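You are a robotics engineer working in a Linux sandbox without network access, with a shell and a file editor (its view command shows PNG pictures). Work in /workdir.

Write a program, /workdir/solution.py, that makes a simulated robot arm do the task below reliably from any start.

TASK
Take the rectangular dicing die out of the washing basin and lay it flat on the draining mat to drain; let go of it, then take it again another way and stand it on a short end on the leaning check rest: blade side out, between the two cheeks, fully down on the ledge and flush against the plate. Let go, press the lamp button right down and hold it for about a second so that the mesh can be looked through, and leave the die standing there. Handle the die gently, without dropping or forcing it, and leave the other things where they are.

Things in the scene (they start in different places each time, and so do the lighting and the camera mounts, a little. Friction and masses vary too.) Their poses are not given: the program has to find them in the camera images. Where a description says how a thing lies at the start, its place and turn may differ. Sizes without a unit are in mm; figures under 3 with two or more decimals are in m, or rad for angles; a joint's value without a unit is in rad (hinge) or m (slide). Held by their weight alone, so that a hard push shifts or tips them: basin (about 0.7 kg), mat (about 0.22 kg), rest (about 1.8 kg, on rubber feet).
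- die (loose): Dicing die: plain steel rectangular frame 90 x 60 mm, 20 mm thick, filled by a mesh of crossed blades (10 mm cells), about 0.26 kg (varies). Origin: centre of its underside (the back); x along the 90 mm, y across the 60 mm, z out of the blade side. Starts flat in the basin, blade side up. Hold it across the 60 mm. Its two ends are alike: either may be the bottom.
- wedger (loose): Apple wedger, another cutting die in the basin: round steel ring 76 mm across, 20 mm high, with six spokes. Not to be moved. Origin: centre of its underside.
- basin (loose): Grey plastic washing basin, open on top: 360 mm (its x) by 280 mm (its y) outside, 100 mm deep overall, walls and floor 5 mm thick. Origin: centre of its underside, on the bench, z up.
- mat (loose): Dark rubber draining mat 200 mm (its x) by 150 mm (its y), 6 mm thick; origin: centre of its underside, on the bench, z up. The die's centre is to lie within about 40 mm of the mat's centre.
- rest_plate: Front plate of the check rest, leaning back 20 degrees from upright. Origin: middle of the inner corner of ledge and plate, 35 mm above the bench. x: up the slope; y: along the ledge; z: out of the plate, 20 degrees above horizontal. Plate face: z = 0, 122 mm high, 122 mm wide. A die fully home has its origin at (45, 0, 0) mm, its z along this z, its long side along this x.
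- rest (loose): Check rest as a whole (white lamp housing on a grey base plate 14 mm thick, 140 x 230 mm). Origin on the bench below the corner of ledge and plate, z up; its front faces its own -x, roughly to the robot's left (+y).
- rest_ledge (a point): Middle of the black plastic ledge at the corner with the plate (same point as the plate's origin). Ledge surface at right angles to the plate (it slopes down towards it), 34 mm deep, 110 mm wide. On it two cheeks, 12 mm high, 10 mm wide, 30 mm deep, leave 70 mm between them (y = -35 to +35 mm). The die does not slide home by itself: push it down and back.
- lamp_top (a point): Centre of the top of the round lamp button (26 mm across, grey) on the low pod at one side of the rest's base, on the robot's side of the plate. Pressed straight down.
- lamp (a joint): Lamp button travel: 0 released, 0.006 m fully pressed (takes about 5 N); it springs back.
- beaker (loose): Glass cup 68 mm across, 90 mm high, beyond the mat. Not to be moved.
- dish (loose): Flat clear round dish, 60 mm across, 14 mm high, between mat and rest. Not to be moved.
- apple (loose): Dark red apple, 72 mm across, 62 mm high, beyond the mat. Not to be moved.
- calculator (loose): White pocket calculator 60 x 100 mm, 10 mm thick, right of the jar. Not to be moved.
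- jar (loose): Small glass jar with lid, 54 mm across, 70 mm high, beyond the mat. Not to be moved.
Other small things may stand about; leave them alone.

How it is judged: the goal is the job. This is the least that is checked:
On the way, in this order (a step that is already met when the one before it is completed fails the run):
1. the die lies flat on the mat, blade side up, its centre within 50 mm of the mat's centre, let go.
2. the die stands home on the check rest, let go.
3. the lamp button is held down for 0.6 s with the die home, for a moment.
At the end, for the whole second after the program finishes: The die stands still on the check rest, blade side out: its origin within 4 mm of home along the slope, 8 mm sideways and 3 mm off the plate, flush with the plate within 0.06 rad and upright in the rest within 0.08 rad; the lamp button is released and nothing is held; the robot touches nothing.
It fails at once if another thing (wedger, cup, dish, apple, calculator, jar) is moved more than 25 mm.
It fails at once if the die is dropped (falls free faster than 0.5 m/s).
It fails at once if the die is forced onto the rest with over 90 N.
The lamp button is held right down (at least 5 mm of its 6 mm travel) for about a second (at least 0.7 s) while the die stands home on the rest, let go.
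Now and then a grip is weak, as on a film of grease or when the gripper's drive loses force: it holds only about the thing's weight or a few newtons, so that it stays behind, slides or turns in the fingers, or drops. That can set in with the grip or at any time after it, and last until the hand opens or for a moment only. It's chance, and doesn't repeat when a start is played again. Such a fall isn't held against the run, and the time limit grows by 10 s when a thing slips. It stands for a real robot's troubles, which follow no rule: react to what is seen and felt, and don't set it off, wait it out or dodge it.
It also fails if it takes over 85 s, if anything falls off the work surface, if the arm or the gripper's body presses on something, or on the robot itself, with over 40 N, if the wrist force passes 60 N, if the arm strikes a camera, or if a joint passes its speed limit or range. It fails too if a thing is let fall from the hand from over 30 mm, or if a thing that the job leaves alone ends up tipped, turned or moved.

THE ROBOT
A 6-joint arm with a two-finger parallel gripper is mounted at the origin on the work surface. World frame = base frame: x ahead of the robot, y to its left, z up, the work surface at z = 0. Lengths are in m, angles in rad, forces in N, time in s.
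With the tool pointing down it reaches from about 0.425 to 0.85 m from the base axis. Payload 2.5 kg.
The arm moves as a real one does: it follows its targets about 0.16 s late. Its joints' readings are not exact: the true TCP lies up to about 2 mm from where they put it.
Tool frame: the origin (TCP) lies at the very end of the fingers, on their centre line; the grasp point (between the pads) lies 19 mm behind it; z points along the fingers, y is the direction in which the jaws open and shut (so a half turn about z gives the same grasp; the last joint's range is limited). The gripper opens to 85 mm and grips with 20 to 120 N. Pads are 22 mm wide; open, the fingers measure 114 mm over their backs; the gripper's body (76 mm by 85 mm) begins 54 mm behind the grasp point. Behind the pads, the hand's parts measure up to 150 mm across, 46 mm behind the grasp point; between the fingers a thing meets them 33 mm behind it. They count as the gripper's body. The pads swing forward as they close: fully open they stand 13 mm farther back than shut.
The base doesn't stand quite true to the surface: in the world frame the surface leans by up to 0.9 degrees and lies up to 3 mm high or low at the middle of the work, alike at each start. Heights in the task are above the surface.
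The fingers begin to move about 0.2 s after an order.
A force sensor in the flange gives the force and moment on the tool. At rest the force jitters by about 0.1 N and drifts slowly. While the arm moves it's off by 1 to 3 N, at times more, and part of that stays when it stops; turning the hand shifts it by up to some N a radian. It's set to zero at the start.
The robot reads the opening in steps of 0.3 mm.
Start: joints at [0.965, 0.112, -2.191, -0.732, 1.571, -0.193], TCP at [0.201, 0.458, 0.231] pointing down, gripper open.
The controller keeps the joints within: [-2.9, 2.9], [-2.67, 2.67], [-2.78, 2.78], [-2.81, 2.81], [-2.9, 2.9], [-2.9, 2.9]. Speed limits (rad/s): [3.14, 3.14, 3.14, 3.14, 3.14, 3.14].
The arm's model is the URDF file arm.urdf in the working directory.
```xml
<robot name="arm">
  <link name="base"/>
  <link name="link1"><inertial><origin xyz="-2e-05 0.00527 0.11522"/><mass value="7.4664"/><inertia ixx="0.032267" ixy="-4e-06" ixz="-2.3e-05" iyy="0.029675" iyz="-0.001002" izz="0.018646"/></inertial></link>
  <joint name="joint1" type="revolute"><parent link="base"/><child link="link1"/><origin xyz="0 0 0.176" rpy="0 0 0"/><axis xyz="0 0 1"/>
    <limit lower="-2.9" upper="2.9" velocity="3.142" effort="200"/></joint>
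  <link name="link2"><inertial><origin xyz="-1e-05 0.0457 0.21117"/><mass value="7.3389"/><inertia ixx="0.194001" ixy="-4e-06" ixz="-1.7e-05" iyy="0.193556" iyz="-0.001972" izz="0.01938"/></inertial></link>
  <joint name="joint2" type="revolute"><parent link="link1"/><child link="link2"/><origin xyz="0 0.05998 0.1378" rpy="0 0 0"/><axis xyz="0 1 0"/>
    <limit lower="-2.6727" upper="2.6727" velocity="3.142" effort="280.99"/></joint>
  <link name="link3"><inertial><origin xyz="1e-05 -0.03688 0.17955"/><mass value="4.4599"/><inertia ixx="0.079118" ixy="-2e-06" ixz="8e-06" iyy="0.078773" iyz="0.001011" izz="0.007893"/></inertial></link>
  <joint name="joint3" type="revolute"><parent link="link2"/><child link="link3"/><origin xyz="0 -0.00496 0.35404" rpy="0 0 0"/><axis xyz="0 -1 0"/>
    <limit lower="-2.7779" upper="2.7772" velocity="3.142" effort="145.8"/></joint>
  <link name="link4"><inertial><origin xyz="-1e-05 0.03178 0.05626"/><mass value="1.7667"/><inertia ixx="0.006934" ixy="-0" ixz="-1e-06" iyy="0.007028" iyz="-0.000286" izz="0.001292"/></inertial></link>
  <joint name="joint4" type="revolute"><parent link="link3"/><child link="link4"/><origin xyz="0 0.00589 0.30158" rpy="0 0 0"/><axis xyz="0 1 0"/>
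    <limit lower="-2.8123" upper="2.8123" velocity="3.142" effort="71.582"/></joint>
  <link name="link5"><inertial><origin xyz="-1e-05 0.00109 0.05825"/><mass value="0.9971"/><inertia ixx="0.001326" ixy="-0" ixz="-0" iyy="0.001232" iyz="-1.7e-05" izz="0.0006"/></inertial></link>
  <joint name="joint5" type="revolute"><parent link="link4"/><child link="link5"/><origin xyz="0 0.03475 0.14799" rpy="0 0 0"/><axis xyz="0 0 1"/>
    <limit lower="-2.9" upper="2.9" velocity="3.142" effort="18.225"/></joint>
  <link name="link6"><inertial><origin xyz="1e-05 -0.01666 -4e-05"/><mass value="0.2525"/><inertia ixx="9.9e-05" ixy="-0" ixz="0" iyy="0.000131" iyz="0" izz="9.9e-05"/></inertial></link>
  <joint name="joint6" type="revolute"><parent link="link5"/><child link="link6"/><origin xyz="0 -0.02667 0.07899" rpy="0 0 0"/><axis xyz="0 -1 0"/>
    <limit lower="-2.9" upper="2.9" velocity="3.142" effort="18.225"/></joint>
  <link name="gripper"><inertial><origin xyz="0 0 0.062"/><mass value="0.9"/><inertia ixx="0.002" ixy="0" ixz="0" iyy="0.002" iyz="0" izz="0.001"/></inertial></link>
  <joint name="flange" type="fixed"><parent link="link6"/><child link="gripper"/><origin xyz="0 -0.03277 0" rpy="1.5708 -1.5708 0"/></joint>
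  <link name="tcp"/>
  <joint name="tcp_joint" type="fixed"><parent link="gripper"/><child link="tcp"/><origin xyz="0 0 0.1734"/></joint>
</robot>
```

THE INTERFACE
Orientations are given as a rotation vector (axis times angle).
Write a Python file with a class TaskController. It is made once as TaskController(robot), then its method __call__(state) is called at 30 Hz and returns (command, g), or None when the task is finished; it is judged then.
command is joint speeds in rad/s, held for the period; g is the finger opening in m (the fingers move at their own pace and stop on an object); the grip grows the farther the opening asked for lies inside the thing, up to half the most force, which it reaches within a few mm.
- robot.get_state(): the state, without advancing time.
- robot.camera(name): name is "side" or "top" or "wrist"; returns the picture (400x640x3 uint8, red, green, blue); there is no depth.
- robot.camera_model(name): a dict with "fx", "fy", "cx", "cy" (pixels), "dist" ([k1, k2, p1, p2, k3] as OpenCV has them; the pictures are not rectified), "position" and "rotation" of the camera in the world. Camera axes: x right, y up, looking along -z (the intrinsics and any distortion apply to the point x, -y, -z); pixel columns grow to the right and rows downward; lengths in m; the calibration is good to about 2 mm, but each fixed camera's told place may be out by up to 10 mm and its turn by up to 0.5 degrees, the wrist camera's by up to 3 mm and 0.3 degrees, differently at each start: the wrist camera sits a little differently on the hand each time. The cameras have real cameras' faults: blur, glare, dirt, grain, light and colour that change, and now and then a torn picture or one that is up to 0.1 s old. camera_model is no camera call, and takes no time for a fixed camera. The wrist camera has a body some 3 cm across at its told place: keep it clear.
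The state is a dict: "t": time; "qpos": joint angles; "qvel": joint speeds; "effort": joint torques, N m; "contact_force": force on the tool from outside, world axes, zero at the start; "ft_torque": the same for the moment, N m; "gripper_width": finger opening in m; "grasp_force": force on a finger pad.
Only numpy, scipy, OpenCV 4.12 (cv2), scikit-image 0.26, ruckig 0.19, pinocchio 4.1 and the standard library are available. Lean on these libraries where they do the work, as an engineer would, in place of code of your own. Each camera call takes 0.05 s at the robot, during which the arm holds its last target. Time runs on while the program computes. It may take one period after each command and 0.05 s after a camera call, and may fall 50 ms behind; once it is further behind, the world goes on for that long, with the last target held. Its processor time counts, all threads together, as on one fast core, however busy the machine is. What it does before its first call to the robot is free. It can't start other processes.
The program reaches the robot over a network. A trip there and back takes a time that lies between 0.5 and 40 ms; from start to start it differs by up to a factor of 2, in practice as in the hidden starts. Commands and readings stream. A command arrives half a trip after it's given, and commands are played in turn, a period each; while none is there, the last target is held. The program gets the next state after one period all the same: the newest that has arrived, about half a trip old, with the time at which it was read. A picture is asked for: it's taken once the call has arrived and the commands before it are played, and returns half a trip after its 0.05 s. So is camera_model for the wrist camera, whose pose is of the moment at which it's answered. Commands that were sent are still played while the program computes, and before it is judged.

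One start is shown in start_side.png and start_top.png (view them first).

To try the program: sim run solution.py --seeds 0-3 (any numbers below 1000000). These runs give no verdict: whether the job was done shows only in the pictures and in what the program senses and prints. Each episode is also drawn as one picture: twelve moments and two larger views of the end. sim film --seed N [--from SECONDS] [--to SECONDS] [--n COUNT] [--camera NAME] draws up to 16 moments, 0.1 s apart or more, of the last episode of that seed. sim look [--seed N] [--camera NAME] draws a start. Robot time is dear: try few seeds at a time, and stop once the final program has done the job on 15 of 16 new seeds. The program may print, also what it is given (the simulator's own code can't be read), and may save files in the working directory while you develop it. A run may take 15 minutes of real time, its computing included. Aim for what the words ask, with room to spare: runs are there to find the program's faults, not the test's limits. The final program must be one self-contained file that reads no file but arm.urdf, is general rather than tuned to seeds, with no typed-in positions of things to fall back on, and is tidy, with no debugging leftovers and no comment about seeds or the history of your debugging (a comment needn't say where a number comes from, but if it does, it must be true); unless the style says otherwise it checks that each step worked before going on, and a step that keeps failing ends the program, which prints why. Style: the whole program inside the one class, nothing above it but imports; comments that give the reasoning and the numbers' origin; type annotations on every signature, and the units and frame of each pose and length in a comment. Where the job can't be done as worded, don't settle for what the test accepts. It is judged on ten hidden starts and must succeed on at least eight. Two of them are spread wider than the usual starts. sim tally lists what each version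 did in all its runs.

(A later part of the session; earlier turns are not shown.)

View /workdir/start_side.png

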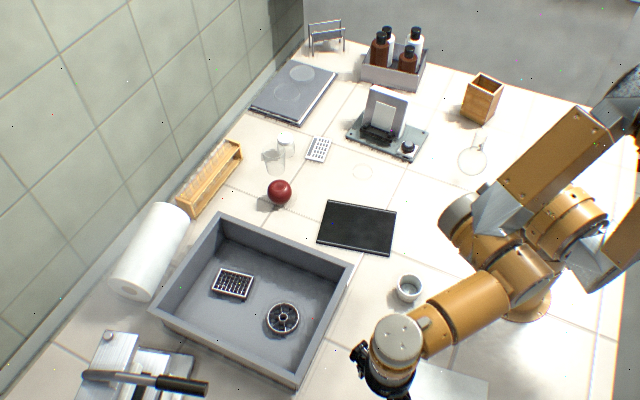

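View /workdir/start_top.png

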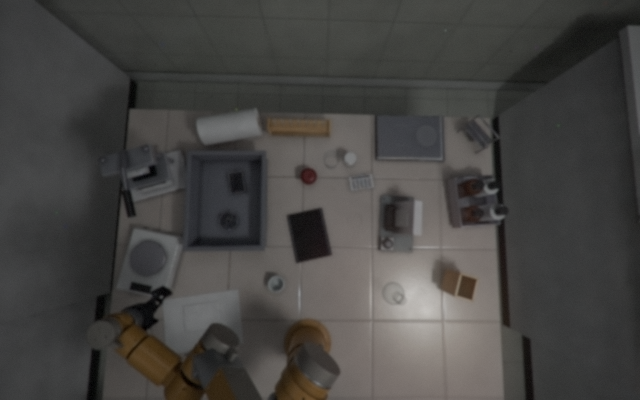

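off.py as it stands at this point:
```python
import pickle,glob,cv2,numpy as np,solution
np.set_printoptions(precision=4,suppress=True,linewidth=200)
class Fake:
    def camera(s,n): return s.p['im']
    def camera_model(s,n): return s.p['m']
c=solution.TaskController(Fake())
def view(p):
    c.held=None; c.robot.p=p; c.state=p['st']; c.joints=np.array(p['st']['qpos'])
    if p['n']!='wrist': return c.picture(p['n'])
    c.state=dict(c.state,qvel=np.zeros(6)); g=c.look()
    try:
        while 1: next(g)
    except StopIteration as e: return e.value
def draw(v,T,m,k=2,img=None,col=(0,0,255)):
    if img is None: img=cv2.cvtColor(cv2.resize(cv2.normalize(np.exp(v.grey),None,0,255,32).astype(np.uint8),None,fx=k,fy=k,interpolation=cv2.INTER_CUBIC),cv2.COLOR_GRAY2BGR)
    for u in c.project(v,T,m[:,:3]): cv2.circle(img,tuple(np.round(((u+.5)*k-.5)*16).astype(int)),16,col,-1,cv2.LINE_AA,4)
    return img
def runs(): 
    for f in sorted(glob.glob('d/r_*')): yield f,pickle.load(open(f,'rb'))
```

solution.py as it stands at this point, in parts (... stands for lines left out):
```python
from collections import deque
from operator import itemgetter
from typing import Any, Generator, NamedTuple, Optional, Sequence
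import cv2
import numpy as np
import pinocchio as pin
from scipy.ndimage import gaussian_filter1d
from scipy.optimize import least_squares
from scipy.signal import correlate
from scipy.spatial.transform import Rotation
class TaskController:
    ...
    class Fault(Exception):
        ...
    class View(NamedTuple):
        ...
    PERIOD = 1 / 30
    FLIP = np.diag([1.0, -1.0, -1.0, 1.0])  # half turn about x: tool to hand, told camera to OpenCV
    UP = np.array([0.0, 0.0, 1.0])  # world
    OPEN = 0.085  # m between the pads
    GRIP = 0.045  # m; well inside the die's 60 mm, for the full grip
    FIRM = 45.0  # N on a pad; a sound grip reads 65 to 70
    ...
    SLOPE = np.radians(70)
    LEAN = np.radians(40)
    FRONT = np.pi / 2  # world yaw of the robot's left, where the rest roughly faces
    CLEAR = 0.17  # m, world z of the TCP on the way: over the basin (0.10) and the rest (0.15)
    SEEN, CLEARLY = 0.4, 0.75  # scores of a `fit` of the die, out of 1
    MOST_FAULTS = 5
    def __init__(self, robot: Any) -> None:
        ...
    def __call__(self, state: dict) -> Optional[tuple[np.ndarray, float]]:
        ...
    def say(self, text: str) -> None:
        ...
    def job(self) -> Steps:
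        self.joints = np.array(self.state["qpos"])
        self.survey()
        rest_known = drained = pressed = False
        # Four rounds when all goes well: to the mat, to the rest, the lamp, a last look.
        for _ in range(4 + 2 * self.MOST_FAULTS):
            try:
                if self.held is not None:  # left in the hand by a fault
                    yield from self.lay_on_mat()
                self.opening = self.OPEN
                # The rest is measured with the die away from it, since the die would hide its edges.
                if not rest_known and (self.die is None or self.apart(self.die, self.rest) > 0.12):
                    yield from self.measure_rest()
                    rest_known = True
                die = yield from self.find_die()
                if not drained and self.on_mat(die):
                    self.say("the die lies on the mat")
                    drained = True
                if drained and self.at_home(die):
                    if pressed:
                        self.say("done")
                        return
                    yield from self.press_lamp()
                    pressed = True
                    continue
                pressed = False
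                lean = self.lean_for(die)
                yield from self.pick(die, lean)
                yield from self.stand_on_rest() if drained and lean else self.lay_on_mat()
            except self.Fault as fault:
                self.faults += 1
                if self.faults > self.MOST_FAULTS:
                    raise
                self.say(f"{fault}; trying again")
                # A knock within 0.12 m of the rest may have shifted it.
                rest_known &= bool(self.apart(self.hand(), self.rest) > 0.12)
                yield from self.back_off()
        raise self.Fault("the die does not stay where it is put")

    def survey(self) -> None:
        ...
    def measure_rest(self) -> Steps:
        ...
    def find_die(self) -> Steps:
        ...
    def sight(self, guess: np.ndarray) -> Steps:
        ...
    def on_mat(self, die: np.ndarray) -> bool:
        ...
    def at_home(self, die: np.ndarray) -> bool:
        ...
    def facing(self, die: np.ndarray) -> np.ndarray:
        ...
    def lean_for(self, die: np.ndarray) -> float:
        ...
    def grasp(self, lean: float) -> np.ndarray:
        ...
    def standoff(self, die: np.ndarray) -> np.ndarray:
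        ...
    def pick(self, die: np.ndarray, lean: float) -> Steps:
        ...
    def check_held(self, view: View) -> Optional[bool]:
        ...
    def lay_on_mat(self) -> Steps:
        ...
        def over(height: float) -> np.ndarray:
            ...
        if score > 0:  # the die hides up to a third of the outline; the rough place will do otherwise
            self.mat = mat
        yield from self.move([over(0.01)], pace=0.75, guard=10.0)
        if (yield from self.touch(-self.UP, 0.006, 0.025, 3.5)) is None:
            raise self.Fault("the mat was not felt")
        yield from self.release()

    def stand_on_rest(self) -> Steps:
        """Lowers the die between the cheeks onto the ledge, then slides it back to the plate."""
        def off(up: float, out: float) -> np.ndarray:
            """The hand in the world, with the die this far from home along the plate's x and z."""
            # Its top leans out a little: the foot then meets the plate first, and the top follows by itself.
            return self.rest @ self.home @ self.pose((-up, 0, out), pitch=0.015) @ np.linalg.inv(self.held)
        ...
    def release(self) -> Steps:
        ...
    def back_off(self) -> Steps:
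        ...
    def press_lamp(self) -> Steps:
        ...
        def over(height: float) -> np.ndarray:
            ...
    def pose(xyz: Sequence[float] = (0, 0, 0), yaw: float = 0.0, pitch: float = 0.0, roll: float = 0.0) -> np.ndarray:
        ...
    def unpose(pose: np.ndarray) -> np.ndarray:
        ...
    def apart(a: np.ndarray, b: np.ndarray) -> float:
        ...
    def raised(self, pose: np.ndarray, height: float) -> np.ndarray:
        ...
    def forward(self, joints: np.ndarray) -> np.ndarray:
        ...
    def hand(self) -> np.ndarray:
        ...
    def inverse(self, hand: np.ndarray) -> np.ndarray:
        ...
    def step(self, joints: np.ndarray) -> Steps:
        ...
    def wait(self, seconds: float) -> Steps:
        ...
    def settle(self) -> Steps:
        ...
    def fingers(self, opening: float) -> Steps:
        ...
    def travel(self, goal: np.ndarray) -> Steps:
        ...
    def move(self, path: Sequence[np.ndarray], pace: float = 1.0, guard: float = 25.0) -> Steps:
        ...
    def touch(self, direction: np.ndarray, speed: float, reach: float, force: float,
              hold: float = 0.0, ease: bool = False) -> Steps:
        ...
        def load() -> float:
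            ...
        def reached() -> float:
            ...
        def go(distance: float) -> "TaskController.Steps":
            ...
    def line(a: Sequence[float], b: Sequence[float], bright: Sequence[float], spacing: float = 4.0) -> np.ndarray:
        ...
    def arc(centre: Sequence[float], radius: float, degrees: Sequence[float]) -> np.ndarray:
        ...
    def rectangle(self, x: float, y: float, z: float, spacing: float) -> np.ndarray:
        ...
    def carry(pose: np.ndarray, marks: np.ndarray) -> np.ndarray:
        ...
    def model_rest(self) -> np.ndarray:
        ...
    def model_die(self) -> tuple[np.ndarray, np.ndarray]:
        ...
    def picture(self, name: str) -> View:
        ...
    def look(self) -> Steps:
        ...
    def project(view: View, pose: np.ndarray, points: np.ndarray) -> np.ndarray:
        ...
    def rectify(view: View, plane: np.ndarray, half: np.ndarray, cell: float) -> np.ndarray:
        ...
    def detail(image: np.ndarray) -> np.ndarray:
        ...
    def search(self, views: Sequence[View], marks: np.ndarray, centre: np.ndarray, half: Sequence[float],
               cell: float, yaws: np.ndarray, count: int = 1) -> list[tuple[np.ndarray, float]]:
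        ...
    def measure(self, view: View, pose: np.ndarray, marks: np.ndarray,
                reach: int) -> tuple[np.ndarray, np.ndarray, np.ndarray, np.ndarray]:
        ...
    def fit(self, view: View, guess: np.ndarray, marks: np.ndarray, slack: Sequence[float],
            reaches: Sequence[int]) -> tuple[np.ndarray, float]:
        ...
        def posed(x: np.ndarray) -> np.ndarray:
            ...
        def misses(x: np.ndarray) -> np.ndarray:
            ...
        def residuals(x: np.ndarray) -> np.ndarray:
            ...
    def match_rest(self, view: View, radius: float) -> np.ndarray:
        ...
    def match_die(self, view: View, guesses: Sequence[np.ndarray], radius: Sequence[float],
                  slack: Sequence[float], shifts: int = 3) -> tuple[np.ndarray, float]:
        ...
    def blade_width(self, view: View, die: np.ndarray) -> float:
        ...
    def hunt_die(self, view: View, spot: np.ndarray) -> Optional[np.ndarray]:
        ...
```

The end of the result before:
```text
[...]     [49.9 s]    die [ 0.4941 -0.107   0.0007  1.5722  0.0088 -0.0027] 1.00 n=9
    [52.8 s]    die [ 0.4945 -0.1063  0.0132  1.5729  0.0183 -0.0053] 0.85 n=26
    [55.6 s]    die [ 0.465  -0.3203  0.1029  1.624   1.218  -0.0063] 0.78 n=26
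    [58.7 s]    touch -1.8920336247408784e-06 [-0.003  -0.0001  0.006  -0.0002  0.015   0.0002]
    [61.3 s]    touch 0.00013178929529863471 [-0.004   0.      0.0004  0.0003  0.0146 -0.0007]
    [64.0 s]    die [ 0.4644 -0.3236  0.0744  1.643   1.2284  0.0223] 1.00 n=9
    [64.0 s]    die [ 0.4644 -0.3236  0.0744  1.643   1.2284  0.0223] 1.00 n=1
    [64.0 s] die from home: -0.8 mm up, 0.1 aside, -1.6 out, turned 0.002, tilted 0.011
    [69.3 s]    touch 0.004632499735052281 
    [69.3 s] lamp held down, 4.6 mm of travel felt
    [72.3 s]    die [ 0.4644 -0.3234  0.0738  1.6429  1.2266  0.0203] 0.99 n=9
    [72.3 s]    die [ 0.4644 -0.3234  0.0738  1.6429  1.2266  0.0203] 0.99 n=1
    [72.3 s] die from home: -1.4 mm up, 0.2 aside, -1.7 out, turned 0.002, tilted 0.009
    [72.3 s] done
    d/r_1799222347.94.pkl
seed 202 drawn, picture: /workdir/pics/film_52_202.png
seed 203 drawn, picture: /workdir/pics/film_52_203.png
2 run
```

```bash
cd /workdir && cat tr.py; python3 tr.py d/r_1799222269.95.pkl 41.6 45.2 3; echo; python3 tr.py d/r_1799222347.94.pkl 66.2 69.6 3; echo;  python3 tr.py d/r_1799222347.94.pkl 22.5 38.5 8
```

```text
import pickle,sys,glob,numpy as np,solution
np.set_printoptions(precision=1,suppress=True,linewidth=200)
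c=solution.TaskController(None)
f=sys.argv[1] if sys.argv[1]!='-' else sorted(glob.glob('d/r_*'))[-1]
log,pics,msgs=pickle.load(open(f,'rb')); a,b,k=float(sys.argv[2]),float(sys.argv[3]),int(sys.argv[4])
for st,q,g in [l for l in log if a<=l[0]['t']<=b][::k]:
    p=c.forward(st['qpos'])[:3,3]*1e3
    print(f"{st['t']:.2f}",p,c.forward(q)[:3,3]*1e3-p,st['contact_force'],(st['ft_torque']*10),f"{g*1e3:.0f} {st['gripper_width']*1e3:.1f} {st['grasp_force']:.0f}")
41.62 [ 364.5 -323.1   57.6] [-1.2  2.1 -2.6] [ 3.1 -1.9  0.3] [-0.1 -0.1  0.3] 0 0.0 0
41.72 [ 364.3 -322.7   57.1] [-1.   1.7 -2.1] [ 3.5 -2.1  0.6] [0.  0.1 0.3] 0 0.0 0
41.82 [ 363.9 -322.3   56.5] [-0.7  1.3 -1.5] [ 3.8 -1.4  0.7] [0.  0.1 0.4] 0 0.0 0
41.92 [ 363.7 -321.9   56. ] [-0.4  0.9 -1.6] [ 3.4 -1.6  0.5] [-0.   0.   0.4] 0 0.0 0
42.02 [ 363.5 -321.7   55.6] [-0.3  0.7 -1.8] [ 3.2 -1.8 -0. ] [-0.   0.1  0.4] 0 0.0 0
42.12 [ 363.4 -321.6   55. ] [-0.2  0.6 -1.8] [ 3.3 -1.5 -0.2] [0.  0.1 0.3] 0 0.0 0
42.22 [ 363.3 -321.5   54.2] [-0.   0.5 -1.6] [ 2.9 -1.8  0.1] [0.  0.2 0.4] 0 0.0 0
42.32 [ 363.2 -321.4   53.5] [ 0.   0.4 -1.5] [ 2.8 -1.6  0.1] [-0.2  0.2  0.4] 0 0.0 0
42.42 [ 363.2 -321.2   52.8] [ 0.1  0.3 -1.4] [ 2.9 -1.5 -0.3] [0.  0.1 0.3] 0 0.0 0
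42.52 [ 363.1 -321.2   52.2] [ 0.2  0.2 -1.4] [ 2.7 -2.  -0.4] [0.  0.2 0.2] 0 0.0 0
42.62 [ 363.  -321.1   51.5] [ 0.2  0.1 -1.3] [ 2.7 -1.3 -0.5] [-0.   0.1  0.2] 0 0.0 0
42.72 [ 363.  -321.    50.9] [ 0.3 -0.  -1.3] [ 3.1 -1.5 -0.7] [-0.   0.1  0.2] 0 0.0 0
42.82 [ 363.  -321.1   50.4] [ 0.2  0.1 -1.4] [ 1.5 -0.4  1. ] [2.2 2.  0.3] 0 -0.0 1
42.92 [ 363.1 -321.2   49.8] [ 0.1  0.2 -1.5] [ 1.4 -0.5  1. ] [2.6 2.3 0.3] 0 -0.0 1
43.02 [ 363.2 -321.3   49.3] [ 0.1  0.3 -1.5] [ 1.4 -0.5  1.4] [3.2 2.7 0.3] 0 -0.0 1
43.12 [ 363.2 -321.3   48.7] [ 0.1  0.3 -1.5] [ 1.7 -0.3  2.1] [3.6 3.1 0.2] 0 -0.0 1
43.22 [ 363.2 -321.3   48.1] [ 0.1  0.3 -1.5] [1.6 0.1 2.7] [4.2 3.7 0.5] 0 -0.0 1
43.32 [ 363.2 -321.3   47.5] [ 0.1  0.3 -1.5] [1.3 0.2 3.2] [4.8 4.1 0.4] 0 -0.0 2
43.42 [ 363.2 -321.3   46.9] [ 0.1  0.3 -1.5] [1.  0.6 3.4] [5.2 4.6 0.3] 0 -0.0 2
43.52 [ 363.2 -321.3   46.3] [ 0.   0.3 -1.5] [0.6 0.8 3.9] [5.7 5.2 0.2] 0 -0.0 2
43.62 [ 363.2 -321.3   45.7] [ 0.   0.3 -1.5] [0.5 1.5 4. ] [6.2 5.4 0.3] 0 -0.0 2
43.72 [ 363.2 -321.3   45.1] [ 0.   0.4 -1.5] [0.  1.8 4. ] [6.8 6.  0.4] 0 -0.0 2
43.82 [ 363.2 -321.4   44.7] [ 0.   0.4 -1.7] [-1.4  4.   8. ] [10.9  9.7  0.4] 0 -0.0 4
43.92 [ 363.3 -321.5   44.5] [-0.   0.5  0.1] [-4.6  7.5 15.4] [18.1 16.2  0.5] 0 -0.0 8
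44.02 [ 363.3 -321.5   44.5] [-0.1  0.5  0.1] [-5.3  8.1 17.1] [19.4 18.5  0.2] 0 -0.0 9
44.12 [ 363.3 -321.5   44.5] [-0.1  0.5  0. ] [-5.   7.2 13.4] [17.2 16.6  0.4] 0 0.0 7
44.22 [ 363.3 -321.5   44.6] [-0.   0.5  0. ] [-4.1  6.2 12.3] [15.9 15.2  0.4] 0 0.0 6
44.32 [ 363.3 -321.5   44.6] [-0.   0.5 -0. ] [-4.3  6.1 12.1] [15.6 14.7  0.3] 0 0.0 6
44.42 [ 363.3 -321.5   44.6] [-0.   0.5  0. ] [-4.   5.8 11.9] [15.2 14.7  0.4] 0 0.0 6
44.52 [ 363.3 -321.5   44.6] [-0.   0.5  0. ] [-3.5  5.9 11.4] [15.3 14.8  0.4] 0 0.0 6
44.62 [ 363.3 -321.4   44.6] [-0.   0.5  0. ] [-4.1  5.8 11.8] [15.2 14.8  0.5] 0 0.0 6
44.72 [ 363.3 -321.5   44.6] [-0.1  0.5  0. ] [-4.   6.1 12. ] [15.3 14.7  0.5] 0 0.0 6
44.82 [ 363.3 -321.4   44.6] [-0.   0.5  3.9] [-3.8  5.8 11.9] [15.3 14.7  0.5] 0 0.0 6
44.92 [ 363.3 -321.4   44.6] [ 0.1  0.6 23.2] [-3.   4.6  9.7] [12.9 12.4  0.4] 0 0.0 5
45.02 [ 363.2 -321.3   47.7] [ 0.4  0.7 53.3] [ 2.3 -0.5  1.1] [2.2 2.5 0.4] 0 -0.0 1
45.12 [ 362.8 -320.8   62.1] [ 1.   0.4 73.9] [ 3.7 -0.5 -1.7] [0.2 0.4 0.4] 0 0.0 0

66.21 [ 357.8 -292.4   56.9] [-1.3  2.  -2.3] [-1.4  3.7  0.3] [-1.4 -0.5  0.2] 0 0.0 0
66.31 [ 357.7 -292.2   56.7] [-1.1  1.8 -2.1] [-1.6  3.3  0.1] [-1.  -0.3  0.3] 0 0.0 0
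66.41 [ 357.4 -291.8   56.2] [-0.8  1.5 -1.6] [-1.7  3.7  0. ] [-1.1 -0.4  0.4] 0 0.0 0
66.51 [ 357.1 -291.5   55.7] [-0.5  1.1 -1.5] [-1.2  3.9 -0.1] [-1.3 -0.3  0.4] 0 0.0 0
66.61 [ 356.9 -291.3   55.3] [-0.4  0.9 -1.7] [-1.4  3.8 -0.6] [-1.5 -0.2  0.1] 0 0.0 0
66.71 [ 356.8 -291.1   54.8] [-0.3  0.8 -1.8] [-1.   4.  -0.6] [-1.4 -0.   0.2] 0 0.0 0
66.81 [ 356.7 -291.    54.1] [-0.2  0.6 -1.7] [-1.   4.3 -0.4] [-1.5 -0.2  0.4] 0 0.0 0
66.91 [ 356.6 -290.9   53.4] [-0.1  0.5 -1.6] [-0.4  4.2  0.2] [-1.5 -0.1  0.2] 0 0.0 0
67.01 [ 356.6 -290.8   52.7] [ 0.   0.4 -1.5] [-0.5  4.5 -0.2] [-1.5  0.1  0.2] 0 0.0 0
67.11 [ 356.5 -290.7   52. ] [ 0.1  0.3 -1.4] [-0.2  4.1 -0.6] [-1.3  0.1  0.2] 0 0.0 0
67.21 [ 356.4 -290.6   51.4] [ 0.2  0.2 -1.4] [-0.4  3.9 -0.1] [-1.4 -0.1  0.1] 0 0.0 0
67.31 [ 356.3 -290.5   50.7] [ 0.2  0.1 -1.4] [-0.7  3.9 -0.4] [-1.6 -0.1  0.2] 0 0.0 1
67.41 [ 356.4 -290.6   50.2] [ 0.2  0.2 -1.4] [-2.1  4.6  1. ] [0.8 2.  0.3] 0 -0.0 1
67.51 [ 356.4 -290.6   49.6] [ 0.2  0.2 -1.4] [-2.3  4.8  1.5] [1.3 3.4 0.2] 0 -0.0 1
67.61 [ 356.5 -290.6   49.1] [ 0.1  0.3 -1.5] [-2.7  5.6  1.2] [1.4 3.9 0.2] 0 -0.0 1
67.71 [ 356.5 -290.7   48.5] [ 0.   0.3 -1.5] [-3.   5.6  1.9] [1.9 4.7 0.1] 0 -0.0 1
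67.81 [ 356.5 -290.7   47.9] [ 0.   0.3 -1.5] [-3.5  5.7  1.8] [1.8 4.8 0.2] 0 -0.0 1
67.91 [ 356.6 -290.8   47.4] [-0.1  0.4 -1.6] [-3.7  6.   2.6] [2.3 5.4 0.4] 0 -0.0 2
68.01 [ 356.6 -290.8   46.8] [-0.1  0.4 -1.6] [-3.9  5.8  3. ] [2.8 5.9 0.1] 0 -0.0 2
68.11 [ 356.7 -290.8   46.2] [-0.1  0.4 -1.6] [-4.   6.   3.4] [3.2 6.9 0.1] 0 -0.0 2
68.21 [ 356.7 -290.8   45.6] [-0.1  0.5 -1.6] [-4.2  6.6  4.3] [3.5 7.2 0.1] 0 -0.0 2
68.31 [ 356.7 -290.8   45. ] [-0.1  0.5 -1.6] [-4.8  6.6  5.2] [3.7 7.6 0. ] 0 -0.0 2
68.41 [ 356.7 -290.9   44.6] [-0.1  0.5 -0. ] [-6.9  8.7  9.7] [ 8.3 12.1  0.3] 0 -0.0 5
68.51 [ 356.7 -291.    44.4] [-0.2  0.6  0.2] [-10.   11.9  17. ] [14.7 18.   0.3] 0 -0.0 8
68.61 [ 356.7 -291.    44.5] [-0.2  0.6  0.1] [-10.   11.4  14.4] [14.  17.2  0.4] 0 -0.0 7
68.71 [ 356.7 -290.9   44.5] [-0.2  0.6  0. ] [-9.1 10.4 11.3] [11.6 15.   0.4] 0 -0.0 6
68.81 [ 356.7 -290.9   44.6] [-0.2  0.5  0. ] [-8.3 10.  10.6] [10.6 14.1  0.2] 0 -0.0 5
68.91 [ 356.7 -290.9   44.6] [-0.1  0.5  0. ] [-8.1  9.4 10.5] [10.4 13.9  0.4] 0 -0.0 5
69.01 [ 356.7 -290.9   44.6] [-0.1  0.5  0. ] [-8.1  9.6 10.5] [10.3 14.   0.3] 0 -0.0 5
69.11 [ 356.7 -290.9   44.6] [-0.1  0.5  0. ] [-8.5  9.7 10.1] [10.3 13.9  0.3] 0 -0.0 5
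69.21 [ 356.7 -290.9   44.6] [-0.1  0.5  0. ] [-8.2  9.8 10.2] [10.3 13.7  0.3] 0 -0.0 5
69.31 [ 356.7 -290.9   44.6] [-0.1  0.5  0.2] [-8.3  9.8 10.5] [10.3 13.9  0.2] 0 -0.0 5
69.41 [ 356.7 -290.9   44.6] [-0.1  0.5  8.4] [-8.   9.5 10.1] [10.1 13.8  0.4] 0 -0.0 5
69.51 [ 356.6 -290.8   44.9] [ 0.1  0.3 32.8] [-4.8  6.   3.4] [2.8 6.1 0.3] 0 -0.0 2

22.52 [ 493.9 -109.7   20.6] [ -1.   11.5 -13. ] [ 0.8  0.8 -1.2] [-5.  -0.1 -0.2] 85 84.9 0
22.78 [493.4 -99.3   8.3] [-0.5  1.1 -0.7] [-0.   1.3 -1.6] [-5.2 -0.4 -0.3] 85 84.9 0
23.05 [493.4 -98.8   8. ] [-0.5  0.7 -0.4] [ 0.7  2.  -2.2] [-5.1 -0.2 -0.3] 45 84.9 0
23.32 [492.9 -98.9   7.7] [ 0.   0.8 -0.1] [-19.9  -2.5  34.2] [33.1 37.2 28.9] 45 59.0 61
23.58 [493.2 -98.8   7.8] [-0.3  0.6  5.1] [ 0.   1.2 -2.9] [-7.7 -0.3 -0.3] 45 59.5 31
23.85 [492.8 -98.1  15.3] [ 0.1 -0.   4.3] [-0.9  1.2 -2.9] [-5.1  1.6  1.4] 45 60.0 5
24.12 [493.4 -98.4  19.6] [-0.5  0.3 -0. ] [ 1.   1.8 -2.9] [-6.3 -1.6 -1.2] 45 59.7 8
24.56 [493.2 -98.3  19.7] [ 0.1 -0.1 -0.1] [ 0.8  1.3 -3.3] [-6.6 -1.9 -1.5] 45 59.7 8
24.82 [493.2 -98.3  19.7] [ 0.1 -0.1 -0.2] [ 1.3  1.6 -2.4] [-5.6 -2.2 -1.9] 45 59.7 8
25.09 [493.2 -98.3  19.7] [ 0.1 -0.1 -0.2] [ 1.1  1.9 -2.4] [-5.  -2.4 -1.9] 85 59.7 8
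25.36 [492.7 -98.3  19.4] [ 0.6 -0.   0.1] [ 1.1  1.7 -2.1] [-5.3  0.  -0.1] 85 84.9 0
25.62 [492.7 -98.3  19.4] [ 0.6 -5.9  7.2] [ 1.2  1.6 -1.8] [-5.2 -0.1  0.1] 85 84.9 0
25.89 [ 491.  -108.8   32.5] [  2.  -33.1  39.6] [ 0.3  2.4 -2.5] [-5.1 -0.2 -0.1] 85 84.9 0
26.16 [ 493.  -145.8   76.4] [ -0.1 -10.   12.4] [-0.5  0.4 -0.8] [-5.1 -0.1 -0.1] 85 84.9 0
26.43 [ 492.6 -155.    85.9] [ 1.3  0.4 -7.1] [ 0.1  2.  -2.1] [-5.   0.2 -0.2] 85 84.9 0
26.69 [ 493.3 -154.6   78.9] [ 0.6 -0.  -0.1] [ 0.2  1.9 -1.4] [-5.3 -0.  -0.2] 85 84.9 0
27.13 [ 493.6 -154.6   78.8] [ 0.1 -0.5 -1.1] [ 0.4  1.6 -1.3] [-5.1 -0.1 -0.2] 85 84.9 0
27.40 [ 493.6 -154.2   77. ] [  0.2   8.9 -11.6] [ 0.4  1.6 -1.9] [-5.3  0.1 -0.1] 85 84.9 0
27.67 [ 494.6 -140.3   57.9] [ -0.7  22.3 -25.9] [ 0.2  1.5 -0.6] [-5.3  0.  -0.2] 85 84.9 0
27.93 [ 494.2 -116.7   29.3] [ -0.1  17.2 -19.8] [-0.   1.4 -1. ] [-5.1 -0.1 -0.3] 85 84.9 0
28.20 [493.4 -99.7   8.8] [ 0.6  1.6 -1. ] [-0.4  2.7 -2.2] [-5.4  0.  -0.3] 85 84.9 0
28.47 [494.4 -98.7   8.1] [-0.4  0.6 -0.4] [ 0.   1.6 -2.1] [-5.2 -0.2 -0.2] 45 84.9 0
28.73 [494.1 -98.2   7.8] [-0.1  0.1 -0.1] [ 0.3  1.7 -1.8] [-5.3 -0.2 -0.2] 45 72.8 0
29.00 [494.1 -98.5   7.9] [-0.1  0.4  0. ] [-3.1  0.   5. ] [1.  7.8 5. ] 45 58.7 66
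29.27 [492.9 -97.3   9.2] [ 1.1 -0.8 10.6] [ 0.3  2.5 -4.2] [-7.4 -0.4 -0.3] 45 59.7 18
29.53 [494.3 -98.2  19.4] [-0.3  0.   0.3] [ 1.2  2.3 -3.2] [-7.3 -0.6 -0.6] 45 59.2 18
29.92 [493.9 -97.9  19.5] [ 0.  0. -0.] [ 1.1  1.8 -3.3] [-7.4 -0.5 -0.7] 85 59.2 19
30.18 [494.1 -97.9  19.7] [-0.1  0.  -0.2] [ 1.1  2.  -1.8] [-5.3  0.1 -0.2] 85 72.1 0
30.45 [494.  -97.9  19.7] [-0.1 -0.1 -0.2] [ 1.   2.3 -2.1] [-5.3 -0.  -0.1] 85 84.9 0
30.72 [492.5 -97.9  21.1] [  1.4 -22.8  26.3] [ 1.   3.3 -3. ] [-5.1 -0.1 -0.2] 85 84.9 0
30.98 [ 493.4 -127.1   55.8] [  0.3 -26.1  31.2] [ 0.2  2.4 -2.1] [-5.5 -0.1 -0.3] 85 84.9 0
31.25 [ 494.2 -152.9   87.4] [ 0.3 -2.  -6.6] [ 1.1  0.9 -1.6] [-4.9 -0.1  0. ] 85 84.9 0
31.52 [ 493.8 -154.8   80.1] [ 0.8 -0.2 -1.5] [ 0.2  2.2 -1.6] [-5.6 -0.  -0.4] 85 84.9 0
31.78 [ 494.6 -155.2   78.9] [ 0.1  0.3 -0.3] [ 0.6  2.2 -0.5] [-5.5  0.1 -0.4] 85 84.9 0
32.25 [ 494.7 -155.1   78.6] [-0.4 -0.2 -1.4] [ 0.4  1.9 -0.5] [-5.4 -0.  -0.3] 85 84.9 0
32.52 [ 494.9 -153.9   75.1] [ -0.5  21.  -25.1] [-0.3  0.6 -0.4] [-5.2 -0.1 -0.3] 85 84.9 0
32.78 [ 494.3 -128.7   43.7] [  0.3  15.8 -18.1] [ 1.7  1.7 -1.9] [-5.   0.2  0.2] 85 84.9 0
33.05 [ 495.3 -109.8   20.6] [ -0.7  11.6 -12.8] [ 0.5  0.9 -1.5] [-5.  -0.2 -0.2] 85 84.9 0
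33.32 [494.9 -99.2   8.2] [-0.3  1.  -0.5] [ 0.5  1.7 -2. ] [-5.1 -0.2 -0.2] 85 84.9 0
33.58 [494.9 -98.6   8. ] [-0.2  0.4 -0.3] [ 0.8  1.2 -1.5] [-5.1  0.1 -0. ] 45 84.9 0
33.85 [494.5 -98.6   7.7] [ 0.1  0.4 -0. ] [-20.2  -3.8  35. ] [33.9 37.3 29.8] 45 59.0 60
34.12 [494.8 -98.7   7.9] [-0.2  0.4  5.1] [-2.7 -0.1  3.6] [-0.2  6.7  4.4] 45 58.7 66
34.38 [494.2 -97.8  15.1] [ 0.4 -0.4  4.7] [ 0.3  2.1 -4.1] [-7.5 -0.3 -0.3] 45 58.7 65
34.65 [494.5 -98.   19.3] [ 0.1 -0.3  0.4] [ 0.9  1.7 -3.8] [-7.9 -0.  -0.3] 45 58.7 65
35.13 [494.4 -98.   19.6] [ 0.  -0.  13.1] [ 0.8  1.6 -3.9] [-8.  -0.1 -0.1] 45 58.7 65
35.40 [493.9 -97.6  42. ] [ 0.6 -0.5 34.3] [ 0.4  2.1 -3.9] [-8.2 -0.5 -0.6] 45 58.7 65
35.67 [495.  -99.3  78. ] [ -2.7 -11.5   4.5] [-0.4  2.6 -3.3] [-7.1 -0.1 -0.3] 45 58.7 65
35.93 [ 490.3 -117.4   82.8] [ -5.5 -36.7   8.2] [ 0.9  2.5 -4.3] [-6.7 -0.2 -0.2] 45 58.7 65
36.20 [ 482.7 -164.5   91.9] [ -8.4 -50.5  11.1] [ 1.   1.3 -3.6] [-3.4  0.3 -0.1] 45 58.7 65
36.47 [ 474.3 -224.9  104.7] [ -8.7 -41.    8.2] [ 0.9  0.  -1. ] [1.6 0.8 0.1] 45 58.7 65
36.73 [ 466.7 -270.2  113. ] [ -4.7 -16.8   4. ] [ 1.  -1.2 -0.9] [5.1 0.8 0.2] 45 58.7 65
37.00 [ 463.2 -286.9  115.4] [ -0.5 -18.3 -12.1] [ 0.7 -1.3 -0.1] [6.7 0.9 0.2] 45 58.7 65
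37.27 [ 463.  -307.5  101.2] [-0.1 -4.3 -3.3] [-0.1 -1.8 -0.1] [6.4 0.9 0.2] 45 58.7 65
37.53 [ 463.2 -311.6   98.5] [-0.3 -0.2 -0.7] [ 0.5 -1.3 -0.5] [6.7 0.7 0.3] 45 58.7 65
37.99 [ 463.1 -311.9   98.2] [-0.2  7.3 12.6] [ 0.3 -1.2 -0.8] [6.6 0.8 0.2] 45 58.7 65
38.26 [ 462.  -299.6  119. ] [-0.4 25.4 43.9] [ 0.5 -2.1 -2.2] [6.7 0.7 0.2] 45 58.7 65
```

```bash
cd /workdir && cat > up.py <<'E'
from off import *
S=[]
for f,(log,pics,msgs) in runs():
    if '364.39' in f or '413.83' in f or '842.84' in f: continue
    for p in pics:
        if p['n']=='wrist' and p.get('held') is not None and 'look' in p.get('where',[]): S.append((f[-10:-4],p))
pickle.dump(S,open('held.pkl','wb')); print(len(S))
ims=[]
for f,p in S:
    if 'stand_on_rest' not in p['where']: continue
    v=view(p); T=c.hand()@p['held']
    im=cv2.normalize(np.exp(c.rectify(v,T@c.pose((0.005,0,0.02),np.pi/2),np.array([130,170]),0.00033)),None,0,255,32).astype(np.uint8)
    im=cv2.cvtColor(im,8); cv2.putText(im,f"{f} {p['st']['t']:.0f}",(5,330),0,.6,(0,0,255),2)
    for x in (45,41): y=int(170-(x-5)/.33); cv2.line(im,(0,y),(25,y),(0,0,255))
    ims.append(im)
print(len(ims))
while len(ims)%7: ims.append(ims[0]*0)
cv2.imwrite('a.png',np.vstack([np.hstack(ims[i:i+7]) for i in range(0,len(ims),7)]))
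E
python3 up.py
```

View /workdir/a.png

```text
138
32
```

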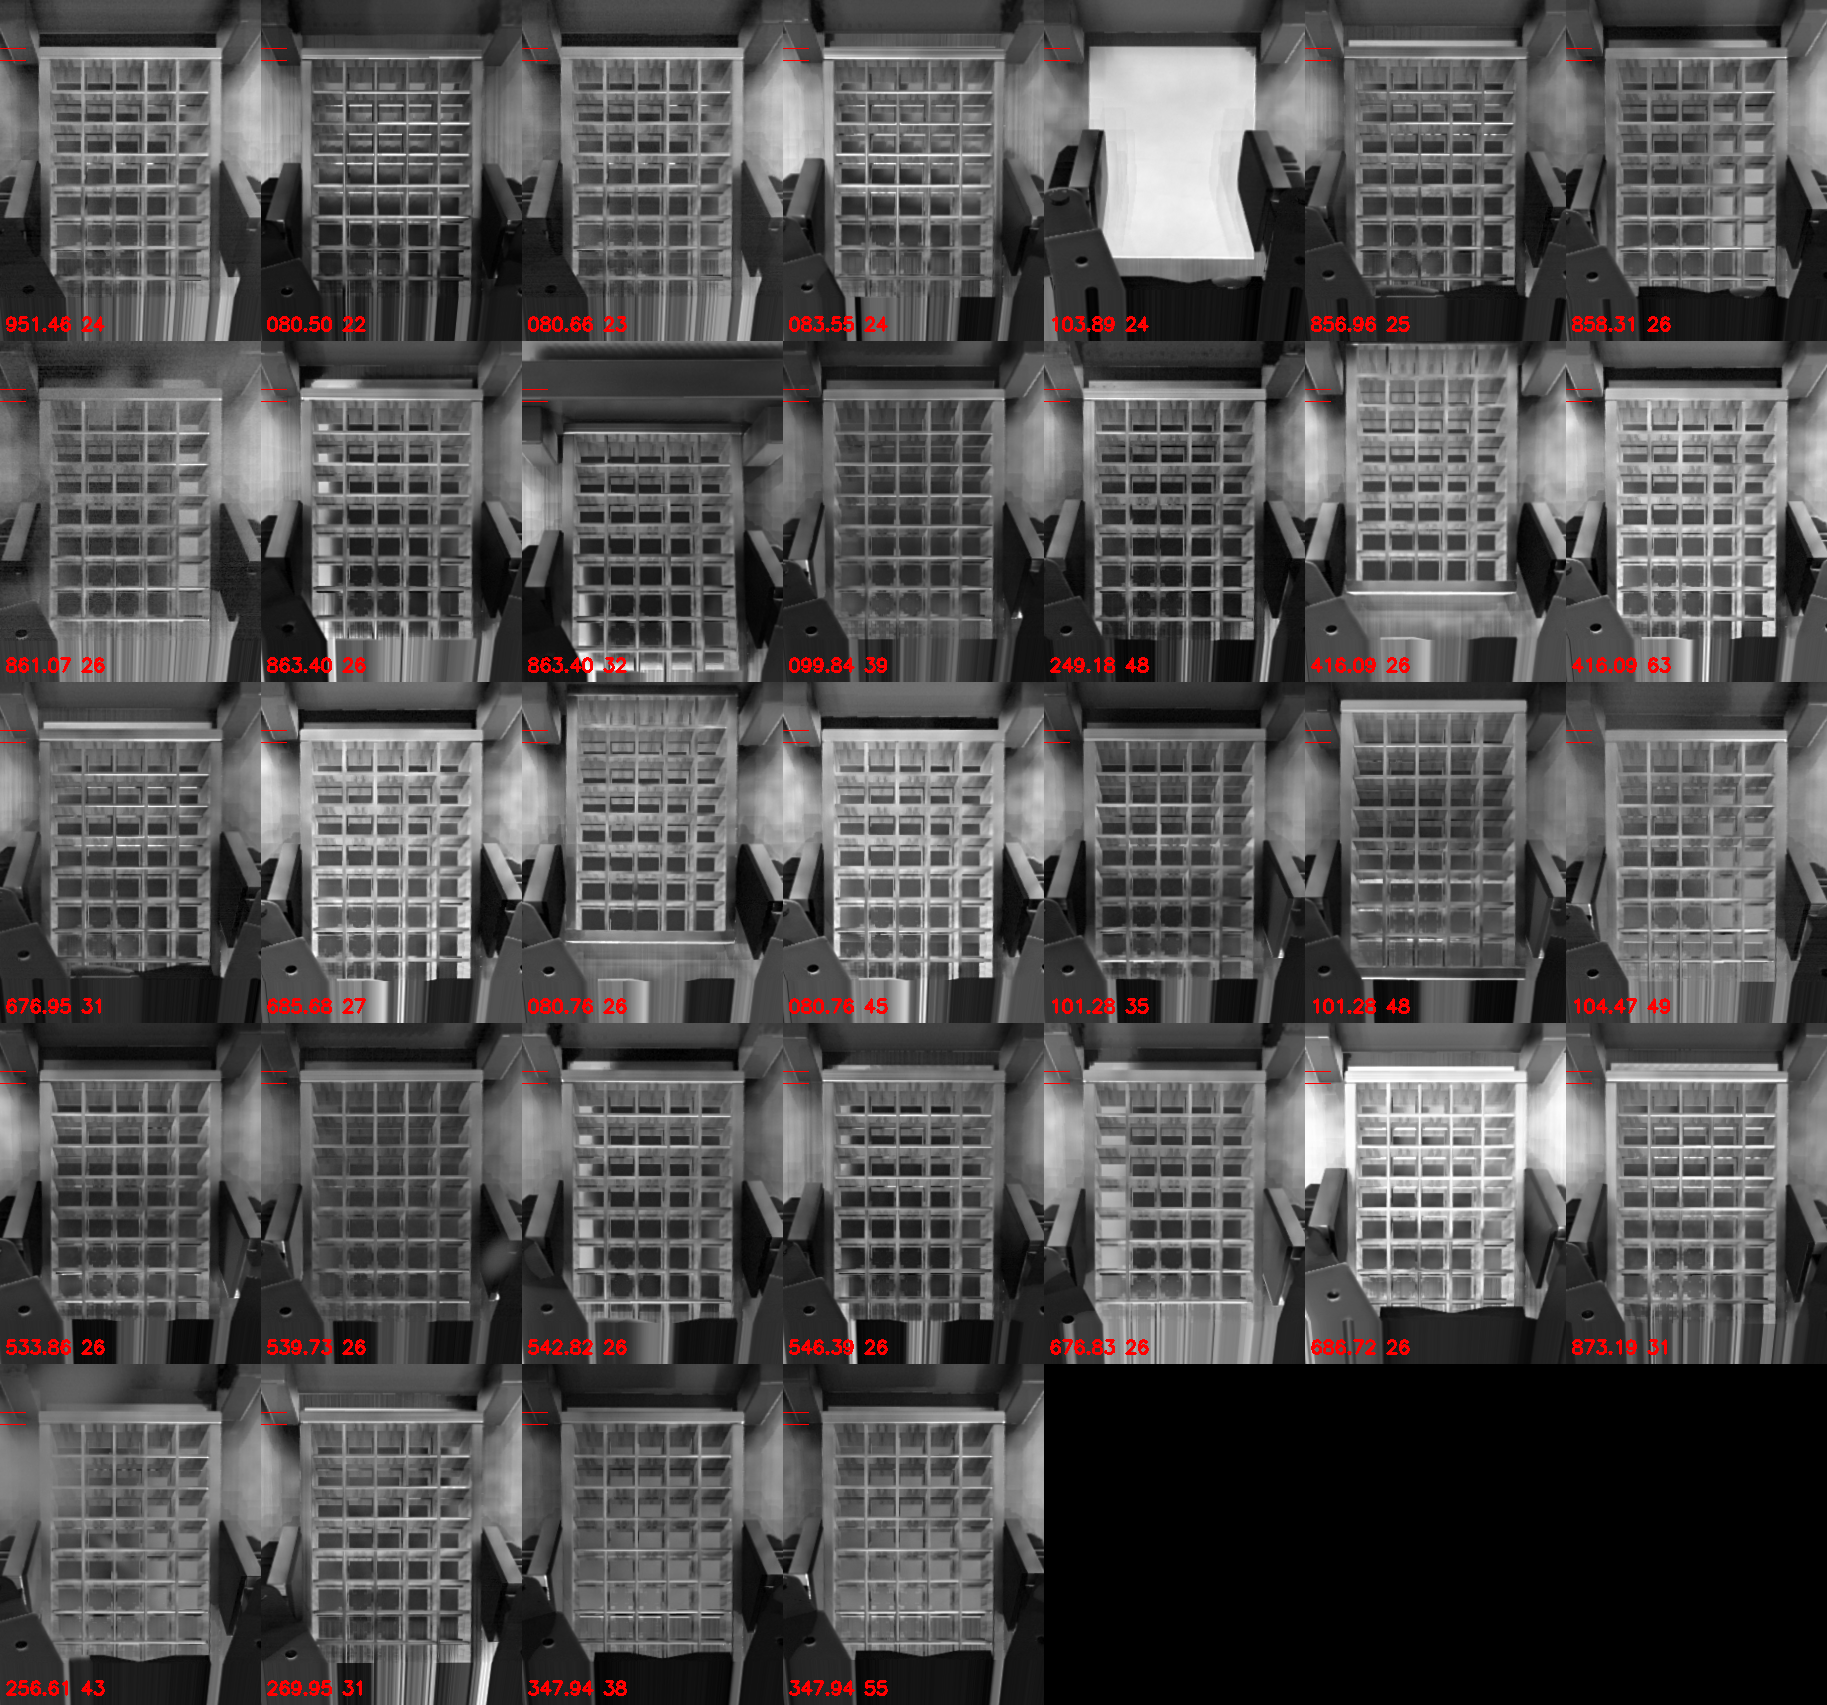

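```bash
cd /workdir && cat > up2.py <<'E'
from off import *
S=pickle.load(open('held.pkl','rb'))
ys=np.linspace(-26,26,6)[1:-1]
def row(v,T,k):
    m=np.vstack([c.line((32.5+10.25*k,y,20),(39.5+10.25*k,y,20),(0,0,0),1.5) for y in ys])
    px,n,w,vis=c.measure(v,T,m,2)
    miss=((c.project(v,T,m[:,:3])-px)*n).sum(1)
    return np.mean(w*(abs(miss)<1.2))
slack = (0.01, 0.005, 0.01, 0.01, 0.05, 0.01)
for f,p in S:
    if 'stand_on_rest' not in p['where']: continue
    v=view(p); c.held=p['held'].copy(); T=c.hand()@c.held
    th=[c.fit(v,T@c.pose((x,0,0)),c.die_marks,(0.001,)*6,(2,1))[1] for x in (0,-.005,.005)]
    U,su=c.fit(v,T,c.die_marks,slack,(3,2,2))
    r=c.check_held(v); ch=c.unpose(np.linalg.solve(p['held'],c.held))
    print(f,round(p['st']['t']),r,(ch[[0,2]]*1e3).round(1),ch[4].round(2),'there',np.round(th,2),'free',round(su,2),(c.unpose(np.linalg.solve(T,U))[[0,2,4]]*1e3).round(0),'rows',np.round([row(v,T,k) for k in (-1,0,1,2)],2),np.round([row(v,U,k) for k in (-1,0,1,2)],2))
E
python3 up2.py
```

```text
951.46 24 True [0. 0.] 0.0 there [ 0.5  -0.05 -0.01] free 0.53 [  0.  -0. -21.] rows [1.   1.   0.09 0.03] [1.   1.   0.12 0.02]
080.50 22 True [0. 0.] -0.0 there [0.7  0.09 0.14] free 0.72 [-1.  1. 15.] rows [0.92 0.83 0.   0.01] [0.93 0.84 0.   0.01]
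080.66 23 True [0. 0.] 0.0 there [ 0.49 -0.04 -0.07] free 0.52 [  0.   0. -15.] rows [1.   1.   0.1  0.05] [1.   1.   0.13 0.03]
083.55 24 True [ 0. -0.] 0.0 there [0.69 0.18 0.18] free 0.66 [  0.  -0. -11.] rows [1.   0.84 0.03 0.02] [1.   0.86 0.03 0.01]
103.89 24 None [0. 0.] 0.0 there [-0.42 -0.38 -0.45] free -0.42 [ 0. -2. -4.] rows [0.01 0.   0.03 0.01] [0.01 0.   0.02 0.01]
856.96 25 True [0. 0.] -0.0 there [ 0.27 -0.09 -0.27] free 0.28 [  0.  -0. -26.] rows [0.39 0.79 0.   0.02] [0.41 0.77 0.   0.02]
858.31 26 True [-0.  0.] 0.0 there [ 0.47 -0.13 -0.16] free 0.52 [  0.   0. -20.] rows [0.83 0.95 0.06 0.03] [0.83 0.8  0.06 0.01]
861.07 26 True [0. 0.] 0.0 there [ 0.59 -0.06 -0.06] free 0.62 [-0.  1. 16.] rows [0.95 1.   0.05 0.11] [0.95 1.   0.03 0.08]
863.40 26 True [0. 0.] -0.0 there [ 0.34 -0.12 -0.12] free 0.41 [  2.  -1. -93.] rows [0.92 0.78 0.   0.02] [0.9  0.85 0.   0.02]
863.40 32 True [-0.  0.] 0.0 there [ 0.44 -0.07 -0.13] free 0.41 [ 0. -0. -7.] rows [0.28 0.02 0.02 0.05] [0.24 0.03 0.02 0.05]
099.84 39 True [0. 0.] 0.0 there [0.7  0.2  0.16] free 0.69 [  0.  -0. -10.] rows [0.86 0.88 0.03 0.01] [0.95 0.89 0.01 0.01]
249.18 48 True [0. 0.] 0.0 there [ 0.47 -0.01 -0.13] free 0.46 [-1.  1. 17.] rows [1.   1.   0.01 0.01] [0.99 1.   0.   0.01]
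416.09 26 None [0. 0.] 0.0 there [-0.21 -0.22 -0.21] free 0.07 [  4. -10. -26.] rows [0.22 0.25 0.23 0.07] [0.67 0.93 1.   0.  ]
416.09 63 True [0. 0.] 0.0 there [ 0.1  -0.17 -0.31] free 0.15 [  2.  -1. -99.] rows [0.42 0.75 0.02 0.02] [0.29 0.69 0.04 0.01]
676.95 31 True [0. 0.] 0.0 there [ 0.28 -0.09 -0.28] free 0.27 [  2.  -2. -96.] rows [0.61 0.86 0.02 0.04] [0.65 0.82 0.   0.04]
685.68 27 True [0. 0.] 0.0 there [ 0.17 -0.16 -0.28] free 0.27 [   2.   -2. -126.] rows [0.52 1.   0.01 0.02] [0.5  0.96 0.04 0.02]
080.76 26 None [0. 0.] -0.0 there [-0.21 -0.01 -0.17] free -0.21 [   6.  -13. -129.] rows [0.27 0.24 0.06 0.09] [0.56 0.46 0.26 0.04]
080.76 45 True [ 0. -0.] -0.0 there [ 0.15 -0.1  -0.18] free 0.18 [   2.   -1. -116.] rows [0.42 0.89 0.08 0.02] [0.29 0.89 0.09 0.01]
101.28 35 True [0. 0.] -0.0 there [ 0.44 -0.03 -0.08] free 0.46 [-0.  0. 11.] rows [0.85 0.69 0.03 0.04] [0.84 0.69 0.03 0.04]
101.28 48 True [0. 0.] 0.0 there [0.34 0.1  0.03] free 0.38 [-3.  5. 44.] rows [0.1  0.01 0.   0.07] [0.75 0.79 0.6  0.19]
104.47 49 True [0. 0.] -0.0 there [0.7  0.14 0.12] free 0.71 [  0.  -0. -30.] rows [0.73 1.   0.06 0.01] [0.73 1.   0.05 0.01]
533.86 26 True [0. 0.] 0.0 there [ 0.45  0.03 -0.13] free 0.46 [   4.   -5. -111.] rows [0.76 0.74 0.05 0.03] [0.81 0.74 0.11 0.03]
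539.73 26 True [-0.  0.] 0.0 there [ 0.62  0.06 -0.03] free 0.61 [  0.   0. -13.] rows [0.9  1.   0.05 0.02] [0.92 1.   0.03 0.02]
542.82 26 True [0. 0.] -0.0 there [ 0.35 -0.01 -0.1 ] free 0.35 [  1.  -0. -41.] rows [0.69 1.   0.01 0.02] [0.7  1.   0.01 0.01]
546.39 26 True [-0.  0.] 0.0 there [ 0.47  0.01 -0.07] free 0.46 [  0.  -0. -31.] rows [0.74 0.75 0.08 0.  ] [0.73 0.73 0.08 0.01]
676.83 26 True [-0.  0.] 0.0 there [ 0.35 -0.14 -0.01] free 0.36 [  0.   0. -36.] rows [0.47 0.95 0.   0.02] [0.48 0.93 0.01 0.01]
686.72 26 True [0. 0.] 0.0 there [0.53 0.23 0.12] free 0.55 [  0.   0. -18.] rows [1.   0.94 0.05 0.01] [1.   0.92 0.06 0.01]
873.19 31 True [0. 0.] 0.0 there [0.6  0.07 0.06] free 0.63 [-0.  1.  5.] rows [0.84 1.   0.01 0.02] [0.86 0.99 0.04 0.01]
256.61 43 True [ 0.4 -0.4] -0.03 there [ 0.75 -0.   -0.04] free 0.75 [  0.  -0. -28.] rows [0.91 1.   0.01 0.03] [0.92 1.   0.01 0.02]
269.95 31 True [ 0. -0.] -0.0 there [ 0.44 -0.07 -0.07] free 0.44 [ -0.   1. -14.] rows [0.8  1.   0.04 0.02] [0.85 1.   0.05 0.01]
347.94 38 False [11.4 -0.1] -0.07 there [0.76 0.06 0.11] free 0.76 [  0.  -0. -22.] rows [1.   1.   0.03 0.02] [0.98 0.98 0.03 0.02]
347.94 55 True [0.1 0.2] -0.02 there [0.75 0.04 0.07] free 0.78 [  0.   0. -15.] rows [0.97 1.   0.   0.01] [0.97 1.   0.02 0.01]
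```

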